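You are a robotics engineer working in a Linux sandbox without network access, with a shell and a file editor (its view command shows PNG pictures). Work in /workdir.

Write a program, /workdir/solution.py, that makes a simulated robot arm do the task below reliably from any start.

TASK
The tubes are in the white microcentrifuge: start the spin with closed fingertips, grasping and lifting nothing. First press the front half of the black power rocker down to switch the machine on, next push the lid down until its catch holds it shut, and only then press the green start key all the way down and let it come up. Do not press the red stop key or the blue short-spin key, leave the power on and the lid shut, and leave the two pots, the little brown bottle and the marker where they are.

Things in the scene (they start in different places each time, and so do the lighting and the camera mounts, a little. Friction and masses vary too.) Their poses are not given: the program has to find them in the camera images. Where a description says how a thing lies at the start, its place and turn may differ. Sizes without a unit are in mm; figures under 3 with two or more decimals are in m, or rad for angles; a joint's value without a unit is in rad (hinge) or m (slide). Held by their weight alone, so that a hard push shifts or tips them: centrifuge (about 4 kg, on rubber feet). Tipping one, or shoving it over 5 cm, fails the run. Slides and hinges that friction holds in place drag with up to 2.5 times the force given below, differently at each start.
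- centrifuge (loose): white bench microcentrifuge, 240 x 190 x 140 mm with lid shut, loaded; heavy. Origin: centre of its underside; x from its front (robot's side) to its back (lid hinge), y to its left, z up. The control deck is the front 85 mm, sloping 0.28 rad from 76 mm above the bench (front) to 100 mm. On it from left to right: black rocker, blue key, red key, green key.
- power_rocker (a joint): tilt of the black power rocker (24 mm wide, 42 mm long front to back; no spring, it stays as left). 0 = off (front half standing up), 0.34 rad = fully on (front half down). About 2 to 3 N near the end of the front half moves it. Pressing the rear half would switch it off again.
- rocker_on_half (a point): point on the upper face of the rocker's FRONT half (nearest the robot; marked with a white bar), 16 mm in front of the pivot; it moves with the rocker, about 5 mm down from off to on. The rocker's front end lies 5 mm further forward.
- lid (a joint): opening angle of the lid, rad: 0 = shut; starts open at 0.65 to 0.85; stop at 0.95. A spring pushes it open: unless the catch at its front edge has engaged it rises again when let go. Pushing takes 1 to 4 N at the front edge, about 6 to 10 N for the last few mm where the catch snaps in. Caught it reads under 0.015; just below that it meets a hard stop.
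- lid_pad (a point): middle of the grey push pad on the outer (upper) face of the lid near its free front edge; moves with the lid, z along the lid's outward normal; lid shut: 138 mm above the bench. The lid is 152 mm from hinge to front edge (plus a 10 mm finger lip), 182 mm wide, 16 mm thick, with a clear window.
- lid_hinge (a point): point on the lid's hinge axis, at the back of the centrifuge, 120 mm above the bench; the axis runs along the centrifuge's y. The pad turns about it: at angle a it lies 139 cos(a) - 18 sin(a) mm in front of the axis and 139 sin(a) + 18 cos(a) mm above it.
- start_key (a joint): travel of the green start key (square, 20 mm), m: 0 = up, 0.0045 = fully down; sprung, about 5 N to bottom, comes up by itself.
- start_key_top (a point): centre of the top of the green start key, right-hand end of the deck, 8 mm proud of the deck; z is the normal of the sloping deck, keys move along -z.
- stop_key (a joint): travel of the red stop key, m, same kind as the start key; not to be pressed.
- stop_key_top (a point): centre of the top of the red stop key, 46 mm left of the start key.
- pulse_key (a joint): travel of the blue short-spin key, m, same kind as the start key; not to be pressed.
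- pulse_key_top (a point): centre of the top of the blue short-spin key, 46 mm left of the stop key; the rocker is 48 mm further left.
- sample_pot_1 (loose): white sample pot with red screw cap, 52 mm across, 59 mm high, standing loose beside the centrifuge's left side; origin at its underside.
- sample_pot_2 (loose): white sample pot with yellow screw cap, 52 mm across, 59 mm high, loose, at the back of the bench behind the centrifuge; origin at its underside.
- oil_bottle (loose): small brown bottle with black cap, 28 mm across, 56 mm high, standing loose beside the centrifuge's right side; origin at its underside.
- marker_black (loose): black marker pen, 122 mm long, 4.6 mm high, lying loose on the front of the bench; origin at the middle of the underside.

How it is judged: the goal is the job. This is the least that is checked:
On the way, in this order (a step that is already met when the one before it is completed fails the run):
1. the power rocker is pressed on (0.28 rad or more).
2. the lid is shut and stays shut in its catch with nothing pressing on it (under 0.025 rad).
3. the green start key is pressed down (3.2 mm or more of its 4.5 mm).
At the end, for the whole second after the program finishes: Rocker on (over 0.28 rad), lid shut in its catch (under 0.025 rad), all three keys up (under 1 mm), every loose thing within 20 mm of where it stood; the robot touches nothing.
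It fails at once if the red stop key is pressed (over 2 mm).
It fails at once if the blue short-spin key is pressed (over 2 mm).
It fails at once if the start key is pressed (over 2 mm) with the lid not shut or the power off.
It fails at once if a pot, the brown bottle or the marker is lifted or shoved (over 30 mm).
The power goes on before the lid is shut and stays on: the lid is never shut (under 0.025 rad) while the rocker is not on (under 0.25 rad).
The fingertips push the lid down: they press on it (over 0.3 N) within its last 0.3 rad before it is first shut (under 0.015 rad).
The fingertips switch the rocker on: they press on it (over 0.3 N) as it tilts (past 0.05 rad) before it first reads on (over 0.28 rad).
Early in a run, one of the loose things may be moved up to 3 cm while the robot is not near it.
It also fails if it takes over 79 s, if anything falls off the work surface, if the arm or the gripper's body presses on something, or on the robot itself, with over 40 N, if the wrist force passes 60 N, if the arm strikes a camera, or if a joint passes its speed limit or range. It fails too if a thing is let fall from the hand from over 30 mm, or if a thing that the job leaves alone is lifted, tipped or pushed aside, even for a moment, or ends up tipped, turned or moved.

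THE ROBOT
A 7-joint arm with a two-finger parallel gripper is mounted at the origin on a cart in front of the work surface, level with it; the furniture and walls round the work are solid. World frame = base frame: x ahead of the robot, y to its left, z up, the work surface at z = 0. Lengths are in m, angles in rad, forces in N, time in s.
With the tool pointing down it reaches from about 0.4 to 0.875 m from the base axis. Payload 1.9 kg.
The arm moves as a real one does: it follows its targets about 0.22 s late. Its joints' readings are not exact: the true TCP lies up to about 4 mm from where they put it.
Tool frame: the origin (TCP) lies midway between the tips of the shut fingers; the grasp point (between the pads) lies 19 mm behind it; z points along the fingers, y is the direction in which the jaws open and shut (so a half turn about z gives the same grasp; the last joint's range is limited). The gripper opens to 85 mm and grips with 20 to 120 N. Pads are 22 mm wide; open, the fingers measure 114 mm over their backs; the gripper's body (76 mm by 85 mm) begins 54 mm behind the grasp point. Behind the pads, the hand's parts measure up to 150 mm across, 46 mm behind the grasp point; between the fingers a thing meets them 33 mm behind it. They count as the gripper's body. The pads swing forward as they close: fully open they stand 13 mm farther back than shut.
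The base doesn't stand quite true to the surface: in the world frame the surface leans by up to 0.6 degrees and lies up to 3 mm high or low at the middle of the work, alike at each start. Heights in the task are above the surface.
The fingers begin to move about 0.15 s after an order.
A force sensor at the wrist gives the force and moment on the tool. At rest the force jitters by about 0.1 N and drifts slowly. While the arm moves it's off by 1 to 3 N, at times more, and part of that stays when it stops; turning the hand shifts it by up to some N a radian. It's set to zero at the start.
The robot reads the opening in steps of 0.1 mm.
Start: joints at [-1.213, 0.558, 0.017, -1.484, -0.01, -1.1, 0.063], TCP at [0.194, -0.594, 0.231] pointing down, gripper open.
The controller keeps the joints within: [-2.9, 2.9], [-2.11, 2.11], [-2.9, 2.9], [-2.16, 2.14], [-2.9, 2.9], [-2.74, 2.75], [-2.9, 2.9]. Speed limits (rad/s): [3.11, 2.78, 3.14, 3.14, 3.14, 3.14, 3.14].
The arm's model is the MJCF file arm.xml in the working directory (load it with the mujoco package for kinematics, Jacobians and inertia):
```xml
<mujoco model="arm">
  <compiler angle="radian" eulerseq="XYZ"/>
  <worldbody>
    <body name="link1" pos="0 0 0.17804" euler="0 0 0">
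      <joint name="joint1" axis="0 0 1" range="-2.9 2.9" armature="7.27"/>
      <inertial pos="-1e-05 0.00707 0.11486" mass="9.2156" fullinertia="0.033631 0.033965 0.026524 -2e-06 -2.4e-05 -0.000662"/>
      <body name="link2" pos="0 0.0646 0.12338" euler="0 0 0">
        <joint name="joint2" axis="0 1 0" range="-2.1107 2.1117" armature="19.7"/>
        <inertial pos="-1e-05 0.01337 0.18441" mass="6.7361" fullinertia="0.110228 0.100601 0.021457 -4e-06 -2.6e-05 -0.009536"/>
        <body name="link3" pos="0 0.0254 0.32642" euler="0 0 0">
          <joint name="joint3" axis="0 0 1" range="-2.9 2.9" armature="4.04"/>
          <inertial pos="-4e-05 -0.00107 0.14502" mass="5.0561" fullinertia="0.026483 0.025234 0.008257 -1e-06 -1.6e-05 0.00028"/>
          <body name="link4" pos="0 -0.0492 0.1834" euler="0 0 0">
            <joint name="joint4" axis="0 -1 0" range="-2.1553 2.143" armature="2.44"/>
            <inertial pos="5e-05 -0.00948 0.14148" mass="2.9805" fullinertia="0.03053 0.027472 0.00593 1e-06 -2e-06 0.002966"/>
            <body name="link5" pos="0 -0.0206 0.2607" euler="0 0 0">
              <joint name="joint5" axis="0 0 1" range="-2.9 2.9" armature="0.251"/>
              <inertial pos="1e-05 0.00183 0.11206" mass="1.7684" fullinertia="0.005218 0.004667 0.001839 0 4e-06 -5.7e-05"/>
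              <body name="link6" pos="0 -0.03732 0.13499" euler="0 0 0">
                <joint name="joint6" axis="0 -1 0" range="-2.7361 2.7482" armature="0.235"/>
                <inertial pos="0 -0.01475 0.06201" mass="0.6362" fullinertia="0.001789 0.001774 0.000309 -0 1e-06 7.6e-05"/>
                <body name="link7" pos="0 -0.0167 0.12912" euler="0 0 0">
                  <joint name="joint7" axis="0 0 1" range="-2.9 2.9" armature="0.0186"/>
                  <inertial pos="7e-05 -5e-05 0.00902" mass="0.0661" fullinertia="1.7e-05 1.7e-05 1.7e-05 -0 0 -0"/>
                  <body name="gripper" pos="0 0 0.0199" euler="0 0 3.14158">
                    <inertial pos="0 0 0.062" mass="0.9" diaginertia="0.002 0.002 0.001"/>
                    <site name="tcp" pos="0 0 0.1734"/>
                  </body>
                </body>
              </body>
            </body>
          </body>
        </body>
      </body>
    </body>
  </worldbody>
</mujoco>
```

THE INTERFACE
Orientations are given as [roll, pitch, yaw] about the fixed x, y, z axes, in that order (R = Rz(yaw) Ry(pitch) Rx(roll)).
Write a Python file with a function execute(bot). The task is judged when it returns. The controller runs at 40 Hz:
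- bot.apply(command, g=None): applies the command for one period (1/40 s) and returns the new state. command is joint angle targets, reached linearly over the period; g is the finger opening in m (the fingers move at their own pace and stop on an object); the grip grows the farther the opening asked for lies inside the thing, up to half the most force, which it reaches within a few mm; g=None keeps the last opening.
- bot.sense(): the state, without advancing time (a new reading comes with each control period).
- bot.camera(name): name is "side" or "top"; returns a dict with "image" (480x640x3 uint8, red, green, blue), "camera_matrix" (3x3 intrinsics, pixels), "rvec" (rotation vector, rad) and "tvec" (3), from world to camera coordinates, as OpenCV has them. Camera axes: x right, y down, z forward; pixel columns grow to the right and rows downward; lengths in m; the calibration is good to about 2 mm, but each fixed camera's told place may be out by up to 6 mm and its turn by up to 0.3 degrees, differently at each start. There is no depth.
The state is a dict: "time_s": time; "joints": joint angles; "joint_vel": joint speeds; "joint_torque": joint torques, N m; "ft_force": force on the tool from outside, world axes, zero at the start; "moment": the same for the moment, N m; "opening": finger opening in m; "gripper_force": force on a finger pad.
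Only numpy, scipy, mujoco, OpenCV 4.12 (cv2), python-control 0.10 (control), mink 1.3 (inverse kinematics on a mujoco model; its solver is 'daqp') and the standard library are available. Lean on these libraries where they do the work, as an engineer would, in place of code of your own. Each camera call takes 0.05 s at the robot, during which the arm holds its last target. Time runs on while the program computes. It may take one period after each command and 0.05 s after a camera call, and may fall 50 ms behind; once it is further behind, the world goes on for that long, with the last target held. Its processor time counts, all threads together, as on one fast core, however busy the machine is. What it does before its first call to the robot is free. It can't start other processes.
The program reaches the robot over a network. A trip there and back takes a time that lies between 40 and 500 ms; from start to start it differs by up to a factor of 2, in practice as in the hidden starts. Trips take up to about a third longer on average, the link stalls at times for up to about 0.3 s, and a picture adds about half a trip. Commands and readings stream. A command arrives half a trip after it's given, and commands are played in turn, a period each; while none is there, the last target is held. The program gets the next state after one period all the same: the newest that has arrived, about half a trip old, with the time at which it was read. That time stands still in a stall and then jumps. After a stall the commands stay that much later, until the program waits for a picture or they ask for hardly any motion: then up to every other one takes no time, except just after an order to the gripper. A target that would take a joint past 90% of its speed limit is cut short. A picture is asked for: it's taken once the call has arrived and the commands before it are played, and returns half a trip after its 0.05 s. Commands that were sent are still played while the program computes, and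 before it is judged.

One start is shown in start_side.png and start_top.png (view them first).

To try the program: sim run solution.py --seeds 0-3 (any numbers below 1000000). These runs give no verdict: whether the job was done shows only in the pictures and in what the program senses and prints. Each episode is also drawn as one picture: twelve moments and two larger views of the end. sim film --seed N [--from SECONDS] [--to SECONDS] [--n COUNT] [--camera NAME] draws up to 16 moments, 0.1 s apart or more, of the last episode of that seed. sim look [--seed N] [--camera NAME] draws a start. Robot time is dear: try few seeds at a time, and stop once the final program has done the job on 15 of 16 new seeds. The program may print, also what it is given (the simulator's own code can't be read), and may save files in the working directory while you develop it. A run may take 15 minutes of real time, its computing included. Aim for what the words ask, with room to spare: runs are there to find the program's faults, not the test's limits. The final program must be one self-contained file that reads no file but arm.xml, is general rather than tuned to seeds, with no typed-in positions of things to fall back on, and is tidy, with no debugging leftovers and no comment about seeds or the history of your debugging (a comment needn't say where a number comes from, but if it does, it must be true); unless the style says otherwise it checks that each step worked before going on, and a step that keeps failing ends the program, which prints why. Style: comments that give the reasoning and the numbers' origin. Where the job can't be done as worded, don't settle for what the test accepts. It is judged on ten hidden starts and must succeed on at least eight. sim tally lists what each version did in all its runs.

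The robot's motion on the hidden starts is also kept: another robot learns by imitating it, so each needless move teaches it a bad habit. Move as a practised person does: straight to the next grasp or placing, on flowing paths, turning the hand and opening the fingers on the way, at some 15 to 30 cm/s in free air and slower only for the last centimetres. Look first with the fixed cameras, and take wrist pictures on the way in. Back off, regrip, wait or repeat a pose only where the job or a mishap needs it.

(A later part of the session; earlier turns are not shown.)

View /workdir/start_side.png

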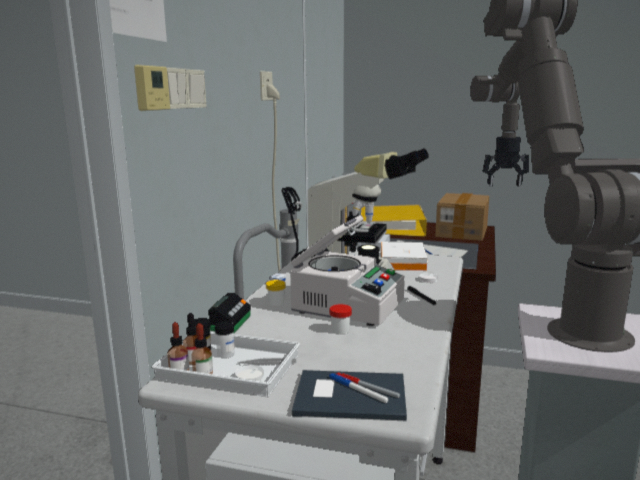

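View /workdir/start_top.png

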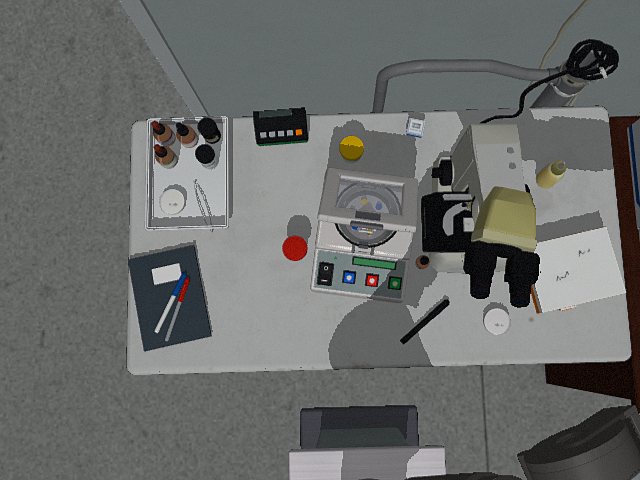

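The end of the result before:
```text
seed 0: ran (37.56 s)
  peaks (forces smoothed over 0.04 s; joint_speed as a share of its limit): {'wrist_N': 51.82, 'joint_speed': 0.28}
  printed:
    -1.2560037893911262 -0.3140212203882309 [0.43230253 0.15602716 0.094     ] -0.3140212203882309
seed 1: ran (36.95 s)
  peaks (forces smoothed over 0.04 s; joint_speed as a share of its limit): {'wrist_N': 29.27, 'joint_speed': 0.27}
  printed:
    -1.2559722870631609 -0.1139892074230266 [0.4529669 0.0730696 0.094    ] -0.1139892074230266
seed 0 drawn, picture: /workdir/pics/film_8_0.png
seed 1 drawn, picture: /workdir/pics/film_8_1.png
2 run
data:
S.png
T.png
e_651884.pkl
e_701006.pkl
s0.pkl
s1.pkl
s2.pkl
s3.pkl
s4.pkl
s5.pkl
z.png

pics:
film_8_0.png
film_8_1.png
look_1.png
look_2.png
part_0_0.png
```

```bash
cd /workdir; python3 -c "import matplotlib; print('mpl')"; cat > v4.py <<'E'
import pickle,cv2,numpy as np
np.set_printoptions(precision=1,suppress=True,linewidth=160,threshold=100000)
for n in('701006','651884'):
    d=pickle.load(open(f'data/e_{n}.pkl','rb'));L=d['log']
    for tag in(1,3,4,5):
        l=L[L[:,0]==tag]
        l={1:l[60::6],3:np.r_[l[:110:10],l[110::5]],4:l[:60:5],5:l[50::6]}[tag]
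        print(n,tag);print(np.c_[l[:,1],l[:,4]*1e3,l[:,7]*1e3,(l[:,5:7]-l[:,2:4])*1e3,l[:,8:11]])
d=pickle.load(open(f'data/e_701006.pkl','rb'))
S=[cv2.resize(p[1]['image'][190:350,270:430,::-1],None,fx=4,fy=4,interpolation=cv2.INTER_CUBIC) for p in d['pics'][1:]]
cv2.imwrite('data/S.png',np.vstack([np.hstack(S[:3]),np.hstack(S[3:])]))
S=[p[0]['image'][...,::-1] for p in d['pics'][1:]]
cv2.imwrite('data/T.png',np.vstack([np.hstack(S[:3]),np.hstack(S[3:])]))
E
python3 v4.py
```

View /workdir/data/S.png

View /workdir/data/T.png

View /workdir/pics/film_8_0.png

```text
mpl
701006 1
[[  7.6 106.  107.   -0.3   0.2  -1.1  -0.   -0.4]
 [  7.8 106.  106.5  -0.1   0.3  -1.    0.   -0. ]
 [  7.9 105.5 106.3  -0.1   0.3  -1.    0.1   0. ]
 [  8.1 104.9 106.1  -0.2   0.3  -0.8   0.1  -0. ]
 [  8.2 104.3 106.   -0.2   0.2  -1.   -0.    0.2]
 [  8.4 103.7 105.6  -0.2   0.3  -1.1  -0.4  -0. ]
 [  8.5 103.1 105.1  -0.2   0.2  -1.    0.1  -0. ]
 [  8.7 102.5 104.5  -0.2   0.2  -1.1  -0.4  -0.1]
 [  8.8 101.9 103.8  -0.2   0.2  -1.1  -0.2  -0.2]
 [  8.9 101.3 103.3  -0.2   0.2  -1.4  -0.2   0.1]
 [  9.1 100.7 102.7  -0.2   0.2  -1.4  -0.4   0.1]
 [  9.3 100.1 102.   -0.2   0.2  -1.1  -0.1   0.3]
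 [  9.4  99.5 101.5  -0.2   0.2  -1.1  -0.2   0.2]
 [  9.6  98.9 100.9  -0.2   0.2  -0.9  -0.1   0.1]
 [  9.7  98.3 100.3  -0.1   0.1  -1.3  -0.4  -0.1]
 [  9.9  97.7  99.8   0.   -0.   -1.4  -0.4  -0. ]
 [ 10.   97.1  99.4   0.   -0.   -1.1  -0.5   0.1]
 [ 10.2  96.5  98.6   0.1  -0.   -1.1  -0.    0.1]
 [ 10.3  95.9  98.    0.2  -0.5  -1.1  -0.6  -0. ]
 [ 10.5  95.3  97.4   0.3  -0.6  -1.1  -0.2   0.1]
 [ 10.6  94.7  96.8   0.3  -0.6  -1.1  -0.3   0.2]
 [ 10.8  94.1  96.2   0.3  -0.6  -1.2  -0.2   0.2]
 [ 10.9  93.5  95.7   0.3  -0.6  -2.1  -0.2   5.1]
 [ 11.1  92.9  95.4   0.3  -0.5  -4.1   0.2   8. ]
 [ 11.2  92.4  95.1   0.3  -0.5  -6.3   0.9   8.5]
 [ 11.4  92.4  94.2   0.1  -0.6  -7.5   3.4   8.8]
 [ 11.5  92.4  93.7  -0.   -0.6  -8.1   4.9   8.6]
 [ 11.7  92.4  93.   -0.2  -0.6  -9.3   6.2   9. ]
 [ 11.8  92.4  92.8  -0.2  -0.6  -9.4   6.7   8.8]
 [ 12.   92.4  92.8  -0.2  -0.6  -9.7   6.9   8.7]
 [ 12.1  92.4  92.8  -0.2  -0.6  -9.7   6.7   8.5]]
701006 3
[[ 15.  266.7 280.2 -41.   28.6  -1.7  -1.2  -0.7]
 [ 15.3 261.8 269.6 -10.3   6.4  -0.7  -0.2  -0.2]
 [ 15.5 249.9 266.6   0.6  -0.7  -1.2  -0.4  -0. ]
 [ 15.8 237.9 263.2  15.   -3.6  -1.    0.   -0.2]
 [ 16.  224.7 250.6  27.7  -9.8  -0.5  -0.4   0.3]
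 [ 16.3 207.7 234.9  30.6 -13.   -0.9  -0.9  -0.4]
 [ 16.5 189.2 225.6  29.1  -9.8  -0.2  -0.9   0.3]
 [ 16.8 172.1 207.5  19.4  -6.1  -1.5  -1.4   1.7]
 [ 17.  159.3 194.7  14.4  -4.1   0.2  -2.3   1.3]
 [ 17.3 152.8 173.8   6.2  -1.6  -2.8   0.8   3.4]
 [ 17.5 152.2 160.3   2.   -0.4  -3.2   2.1   2.8]
 [ 17.8 152.2 153.5   0.3   0.1  -3.3   2.1   3.5]
 [ 17.9 152.2 152.8   0.1   0.2  -3.2   2.2   3.4]
 [ 18.  152.2 152.4   0.1   0.2  -3.    2.1   3.7]
 [ 18.1 151.8 152.4   0.    0.2  -3.1   2.2   3.5]
 [ 18.3 151.3 152.2   0.    0.2  -2.9   2.1   3.4]
 [ 18.4 150.8 152.2   0.    0.2  -3.2   2.2   3.6]
 [ 18.5 150.3 152.   -0.    0.2  -3.4   2.    3.7]
 [ 18.6 149.8 151.5  -0.1   0.2  -3.4   2.2   3.4]
 [ 18.8 149.3 151.3  -0.1   0.2  -3.7   2.1   3.6]
 [ 18.9 148.8 150.9  -0.1   0.2  -3.5   1.9   3.7]
 [ 19.  148.3 150.4  -0.1   0.1  -3.8   1.6   3.5]
 [ 19.1 147.8 150.   -0.1   0.2  -3.9   1.3   3.8]
 [ 19.2 147.3 149.5  -0.1   0.2  -4.1   1.5   3.8]
 [ 19.4 146.8 148.9  -0.1   0.2  -4.    0.9   3.3]
 [ 19.5 146.3 148.4  -0.1   0.2  -4.3   1.1   3.8]
 [ 19.6 145.8 147.9  -0.1   0.2  -4.1   1.1   3.8]
 [ 19.8 145.3 147.4  -0.1   0.1  -4.2   0.9   3.8]
 [ 19.9 144.8 147.   -0.1   0.2  -5.9   1.3   8.9]
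 [ 20.  144.3 146.8  -0.1   0.2  -6.7   1.8   9.9]
 [ 20.1 143.8 146.4  -0.2   0.2  -7.3   2.3  11.3]
 [ 20.2 143.3 146.   -0.2   0.2  -8.1   2.9  12.5]
 [ 20.4 142.8 145.4  -0.3   0.2  -9.2   3.6  14.1]
 [ 20.5 142.3 145.1  -0.4   0.2  -9.5   4.2  15.6]
 [ 20.6 141.8 144.6  -0.4   0.2 -10.4   5.1  16.7]
 [ 20.8 141.5 144.2  -0.5   0.2 -11.1   5.7  18.2]
 [ 20.9 141.5 143.7  -0.6   0.2 -12.    6.1  18.6]
 [ 21.  141.5 143.   -0.4   0.1  -9.4   3.1  10.6]
 [ 21.2 141.5 142.1  -0.5   0.1  -7.3   3.3   6.9]
 [ 21.3 141.5 141.7  -0.4   0.1  -6.9   2.8   7.5]
 [ 21.4 141.5 141.5  -0.4   0.1  -6.6   2.1   6.3]
 [ 21.5 141.5 141.5  -0.4   0.1  -6.7   2.2   6.6]
 [ 21.7 141.5 141.5  -0.4   0.1  -6.7   2.1   6.5]]
701006 4
[[ 22.6 141.5 141.5  -0.4   0.1  -6.7   2.    6.6]
 [ 22.8 141.9 141.5  -0.4   0.1  -6.7   2.    6.4]
 [ 22.9 142.9 141.5  -0.4   0.1  -6.7   2.1   6.5]
 [ 23.1 144.4 141.5  -0.4   0.1  -6.8   2.1   6.7]
 [ 23.2 146.3 141.5  -0.4   0.1  -6.7   2.1   6.5]
 [ 23.3 148.3 141.5  -0.4   0.1  -6.6   2.1   6.4]
 [ 23.4 150.5 141.5  -0.4   0.1  -6.6   2.1   6.6]
 [ 23.5 152.5 141.5  -0.5   0.1  -5.1   2.6   6.1]
 [ 23.7 154.2 141.6  -0.8  -0.2   0.    1.2   1.7]
 [ 23.8 155.5 143.8  -3.1  -1.1  -0.8   0.1   0.1]
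 [ 23.9 156.3 147.6  -3.4  -1.2  -0.9  -0.6  -0.2]
 [ 24.  156.5 149.6  -2.3  -0.7  -0.9  -0.3   0.3]]
701006 5
[[ 28.1 103.6 105.4   0.2  -0.   -0.9  -0.    0.2]
 [ 28.2 103.  105.    0.   -0.1  -1.1   0.   -0. ]
 [ 28.4 102.4 104.2   0.    0.1  -1.4  -0.    0.4]
 [ 28.4 101.8 104.2   0.    0.1  -1.4  -0.    0.4]
 [ 28.7 101.2 103.2   0.    0.   -0.9  -0.2   0.3]
 [ 28.9 100.6 102.9  -0.    0.   -0.9  -0.    0.1]
 [ 29.  100.  102.6   0.    0.   -1.    0.2   0.2]
 [ 29.2  99.4 102.1   0.    0.   -0.9  -0.4   0.1]
 [ 29.3  98.8 101.5   0.    0.   -0.9  -0.4   0.4]
 [ 29.5  98.2 100.9  -0.    0.   -0.9  -0.1  -0. ]
 [ 29.6  97.6 100.3   0.    0.   -1.4   0.1  -0.1]
 [ 29.8  97.   99.7   0.   -0.   -1.    0.   -0. ]
 [ 29.9  96.4  99.1   0.    0.   -1.1   0.1   0. ]
 [ 30.1  95.8  98.5  -0.    0.   -0.9  -0.2   0.2]
 [ 30.1  95.2  98.2   0.    0.   -1.2  -0.3   0.3]
 [ 30.4  94.6  97.3   0.    0.   -0.9  -0.   -0. ]
 [ 30.5  94.   96.7   0.    0.   -1.   -0.3   0.2]
 [ 30.7  93.4  96.2   0.1  -0.   -0.8  -0.3   1.6]
 [ 30.8  92.8  95.8   0.1  -0.   -0.4  -0.1   1.9]
 [ 31.   92.2  95.    0.2  -0.1   0.4  -0.7   2.9]
 [ 31.1  91.6  94.5   0.2  -0.1   0.9  -0.9   3.2]
 [ 31.2  91.   93.9   0.2  -0.1   1.1  -0.8   3.5]
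 [ 31.4  90.4  93.2   0.2  -0.    1.7  -1.2   4.6]
 [ 31.6  89.8  92.6   0.2  -0.    1.6  -1.4   5.2]
 [ 31.7  89.2  92.    0.3  -0.    1.5  -1.    5.5]
 [ 31.8  88.6  91.6   0.3  -0.1   2.6  -1.3   6.3]
 [ 32.   88.   91.1   0.4  -0.1   1.8  -0.9  16.3]
 [ 32.2  88.   90.8   0.5  -0.2   1.   -0.5  23.6]
 [ 32.3  88.   90.5   0.5  -0.2   0.4  -0.3  30.3]
 [ 32.5  88.   90.1   0.6  -0.3  -0.9   0.1  40. ]
 [ 32.6  88.   89.9   0.6  -0.3  -1.4   0.5  46.2]
 [ 32.7  88.   89.7   0.6  -0.3  -1.9   0.9  50.9]
 [ 32.9  88.   89.7   0.6  -0.3  -2.3   0.6  51.9]]
651884 1
[[  6.9 106.  106.7  -0.1   0.3   0.5   1.3   0. ]
 [  7.  106.  106.5  -0.    0.3   0.4   1.    0.1]
 [  7.2 105.5 106.2  -0.1   0.3   0.4   1.   -0.2]
 [  7.3 104.9 106.   -0.1   0.3   0.3   0.8  -0.1]
 [  7.5 104.3 105.8  -0.1   0.3   0.5   0.9   0.2]
 [  7.6 103.7 105.2  -0.2   0.3   0.2   1.    0. ]
 [  7.8 103.1 104.7  -0.2   0.2   0.4   0.6   0.4]
 [  7.9 102.5 104.1  -0.2   0.3   0.5   0.8   0.1]
 [  8.  101.9 103.5  -0.2   0.3   0.3   0.7   0.2]
 [  8.2 101.3 103.   -0.2   0.2   0.4   1.    0.3]
 [  8.3 100.7 102.3  -0.2   0.2   0.3   0.8   0.2]
 [  8.5 100.1 101.8  -0.2   0.2   0.5   1.    0. ]
 [  8.6  99.5 101.2  -0.1   0.    0.2   0.9   0.2]
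 [  8.8  98.9 100.5   0.   -0.    0.4   1.1   0.2]
 [  9.   98.3  99.9   0.   -0.    0.1   1.    0. ]
 [  9.1  97.7  99.4   0.2  -0.6   0.4   0.6   0.1]
 [  9.3  97.1  98.8   0.2  -0.6   0.4   1.    0.3]
 [  9.4  96.5  98.2   0.2  -0.6   0.3   1.1   0.2]
 [  9.5  95.9  97.7   0.2  -0.6   0.2   0.9   0.1]
 [  9.7  95.3  97.1   0.2  -0.6   0.6   1.1   0.1]
 [  9.8  94.7  96.4   0.2  -0.6   0.2   0.9   0.3]
 [ 10.   94.1  95.8   0.2  -0.6   0.3   1.   -0. ]
 [ 10.2  93.5  95.3   0.2  -0.6  -0.3   0.7   3.9]
 [ 10.3  92.9  94.9   0.2  -0.6  -0.8   0.9   3.8]
 [ 10.4  92.3  94.1   0.1  -0.6  -1.3   1.6   4.4]
 [ 10.6  91.7  93.4  -0.   -0.7  -1.8   2.1   4. ]
 [ 10.7  91.1  92.9  -0.1  -0.7  -2.6   2.3   4. ]
 [ 10.9  90.5  92.2  -0.1  -0.7  -3.    2.6   4.2]
 [ 11.   89.9  91.7  -0.1  -0.7  -3.5   2.7   4. ]
 [ 11.2  89.3  91.   -0.1  -0.7  -4.1   2.8   3.8]
 [ 11.4  88.7  90.3  -0.2  -0.3  -2.6  -1.2   3.7]
 [ 11.5  88.1  89.9  -0.2  -0.3  -2.9  -1.4   3.6]
 [ 11.6  87.5  89.2  -0.1  -0.3  -3.   -1.7   3.4]
 [ 11.8  86.9  88.6  -0.   -0.3  -3.2  -1.9   3.3]
 [ 11.9  86.3  88.2  -0.   -0.3  -4.1  -2.4   8.3]
 [ 12.1  86.2  87.8   0.   -0.3  -5.3  -2.6  14.4]
 [ 12.3  86.2  87.5   0.   -0.3  -7.   -2.3  21.3]
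 [ 12.4  86.2  87.3   0.1  -0.3  -7.9  -2.9  25. ]
 [ 12.5  86.2  87.2   0.1  -0.3  -8.1  -2.8  25.8]
 [ 12.7  86.2  87.2   0.1  -0.3  -8.1  -2.8  26.4]
 [ 12.8  86.2  87.2   0.1  -0.2  -8.2  -2.7  26.1]]
651884 3
[[ 15.5 266.7 277.9 -41.3  20.5   0.2   1.3   0.1]
 [ 15.8 261.8 268.8  -7.4   5.2   0.6   0.4  -0.4]
 [ 16.1 249.9 265.8   0.6   0.8  -0.1   0.5  -0.2]
 [ 16.4 237.9 261.   16.4  -0.1   0.6   0.8   0.6]
 [ 16.6 224.7 245.8  25.9  -3.4   0.3   1.2   0.1]
 [ 16.8 207.7 230.9  26.4  -5.3   0.9   1.   -0.6]
 [ 17.1 189.2 219.   22.6  -2.6   1.4  -0.1   0.3]
 [ 17.4 172.1 200.8  15.7  -1.3   2.1  -0.7  -0.2]
 [ 17.6 159.3 186.5  10.5  -0.4   2.7   0.4   1. ]
 [ 17.8 152.8 170.8   5.6   0.1   1.9   1.8   1.3]
 [ 18.1 152.2 157.4   1.5  -0.    2.    3.4   2.4]
 [ 18.3 152.2 153.1   0.3  -0.1   2.3   3.3   2.3]
 [ 18.5 152.2 152.6   0.2  -0.1   1.9   3.1   2.7]
 [ 18.6 152.2 152.4   0.2  -0.1   1.9   3.5   2.5]
 [ 18.7 151.8 152.3   0.1  -0.2   2.4   3.    2.3]
 [ 18.9 151.3 152.3   0.1  -0.2   2.6   3.2   2.5]
 [ 19.  150.8 152.2  -0.   -0.2   2.5   2.8   2.5]
 [ 19.1 150.3 151.8  -0.1  -0.2   1.6   2.8   2.6]
 [ 19.2 149.8 151.3  -0.1  -0.2   1.2   3.1   2.7]
 [ 19.4 149.3 150.8  -0.2  -0.2   0.6   3.7   2.7]
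 [ 19.4 148.8 150.4  -0.2  -0.2   0.2   3.8   2.8]
 [ 19.6 148.3 150.   -0.3  -0.2  -0.5   4.    3. ]
 [ 19.7 147.8 149.3  -0.3  -0.2  -1.7   3.7   3.3]
 [ 19.8 147.3 148.8  -0.4  -0.2  -1.8   3.2   3.1]
 [ 20.  146.8 148.3  -0.4  -0.3  -2.5   3.    3.5]
 [ 20.1 146.3 147.8  -0.4  -0.2  -2.5   1.4   3.1]
 [ 20.2 145.8 147.5  -0.4  -0.1  -3.8   0.6   8.3]
 [ 20.4 145.3 147.1  -0.5  -0.1  -4.3   0.5   9.4]
 [ 20.4 144.8 146.8  -0.5  -0.1  -4.6   1.   10.3]
 [ 20.6 144.3 146.2  -0.6  -0.1  -5.4   1.   11.7]
 [ 20.7 143.8 145.8  -0.6  -0.1  -5.8   1.4  12.6]
 [ 20.8 143.3 145.4  -0.7  -0.2  -6.6   1.8  13.8]
 [ 20.9 142.8 145.   -0.8  -0.1  -7.    2.1  14.3]
 [ 21.1 142.7 144.5  -0.9  -0.1  -7.6   2.5  15.9]
 [ 21.2 142.7 144.   -0.9  -0.2  -8.1   2.9  16.6]
 [ 21.3 142.7 143.5  -1.   -0.2  -7.1   3.2   9.9]
 [ 21.4 142.7 142.8  -1.   -0.2  -6.    2.7   7.8]
 [ 21.6 142.7 142.7  -1.1  -0.2  -6.1   3.    8.4]
 [ 21.7 142.7 142.7  -1.   -0.2  -6.3   2.9   8.3]
 [ 21.8 142.7 142.7  -1.1  -0.2  -6.6   3.    8.4]
 [ 22.  142.7 142.7  -1.1  -0.2  -6.3   2.9   8.4]]
651884 4
[[ 22.7 142.7 142.7  -1.   -0.2  -6.2   2.9   8.3]
 [ 22.8 143.1 142.7  -1.   -0.2  -6.2   2.9   8.5]
 [ 22.9 144.1 142.7  -1.1  -0.2  -6.3   3.    8.5]
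 [ 23.1 145.5 142.7  -1.   -0.2  -6.4   3.1   8.3]
 [ 23.2 147.3 142.7  -1.1  -0.2  -6.3   2.8   8.5]
 [ 23.3 149.3 142.7  -1.   -0.2  -6.2   2.9   8.5]
 [ 23.4 151.4 142.7  -1.1  -0.2  -6.4   3.    8.5]
 [ 23.6 153.4 142.7  -1.2  -0.2  -1.9   3.4   7.2]
 [ 23.7 155.2 143.   -1.5  -0.3   2.    1.5   1.4]
 [ 23.8 156.5 145.7  -3.6  -0.8   2.    0.8   1.3]
 [ 23.9 157.4 149.8  -3.2  -0.8  -0.3   0.    1. ]
 [ 24.1 157.7 153.4  -1.5  -0.4  -0.4   0.5   0.7]]
651884 5
[[ 27.8 103.6 105.3   0.3  -0.    0.3   0.9   0.2]
 [ 27.9 103.  104.7   0.2  -0.    0.4   0.9   0.1]
 [ 28.1 102.4 103.9  -0.4  -0.1   0.5   0.9   0.2]
 [ 28.2 101.8 103.4  -0.2  -0.1   0.5   1.2   0.1]
 [ 28.4 101.2 102.9   0.1  -0.    0.7   0.8   0.1]
 [ 28.5 100.6 102.4   0.4   0.    0.6   0.6   0.4]
 [ 28.7 100.  101.5  -0.4  -0.1   0.2   0.7  -0.1]
 [ 28.8  99.4 100.9  -0.4  -0.1   0.5   0.9   0. ]
 [ 29.   98.8 100.4  -0.1  -0.1   0.6   0.9   0.1]
 [ 29.1  98.2  99.9   0.2  -0.    0.6   1.1  -0. ]
 [ 29.3  97.6  99.4   0.6  -0.3   0.3   1.1   0.1]
 [ 29.4  97.   98.6  -0.3  -0.4   0.2   1.1  -0.1]
 [ 29.6  96.4  98.   -0.2  -0.3   0.7   0.8   0.2]
 [ 29.7  95.8  97.5  -0.   -0.3   0.7   0.9   0.3]
 [ 29.9  95.2  97.    0.3  -0.3   0.5   0.9   0.4]
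 [ 30.   94.6  96.5   0.5  -0.2   0.4   0.9  -0.1]
 [ 30.2  94.   95.7  -0.3  -0.4  -0.    0.9  -0. ]
 [ 30.3  93.4  95.   -0.3  -0.4   0.4   1.1   0.2]
 [ 30.4  92.8  94.5  -0.2  -0.3   0.7   1.1   0.3]
 [ 30.6  92.2  93.8  -0.1  -0.3   0.5   0.7   1.6]
 [ 30.8  91.6  93.2   0.   -0.3   0.5   0.4   1.8]
 [ 30.9  91.   92.5   0.   -0.4   1.8   2.1   2.6]
 [ 31.1  90.4  92.   -0.   -0.3   2.5   1.4   3.4]
 [ 31.2  89.8  91.6  -0.1  -0.3   2.5   0.9   3.6]
 [ 31.4  89.2  90.9  -0.2  -0.2   3.2   0.2   4.6]
 [ 31.5  88.6  90.3  -0.2  -0.2   3.4  -0.3   5.2]
 [ 31.7  88.   89.7  -0.2  -0.2   3.8  -0.7   5.4]
 [ 31.8  87.4  89.1  -0.1  -0.2   3.7  -0.5   6.3]
 [ 32.   87.   88.6   0.   -0.2   3.5   0.   13.5]
 [ 32.1  87.   88.3   0.1  -0.3   2.9   0.1  18.7]
 [ 32.3  87.   88.    0.1  -0.4   2.2   0.4  26.8]
 [ 32.4  87.   87.9   0.1  -0.4   1.8   0.7  28.9]
 [ 32.6  87.   87.9   0.1  -0.4   1.8   0.6  29.3]
 [ 32.7  87.   87.8   0.1  -0.4   1.6   0.8  29.5]
 [ 32.9  87.   87.8   0.1  -0.4   1.6   0.4  29.5]]
```

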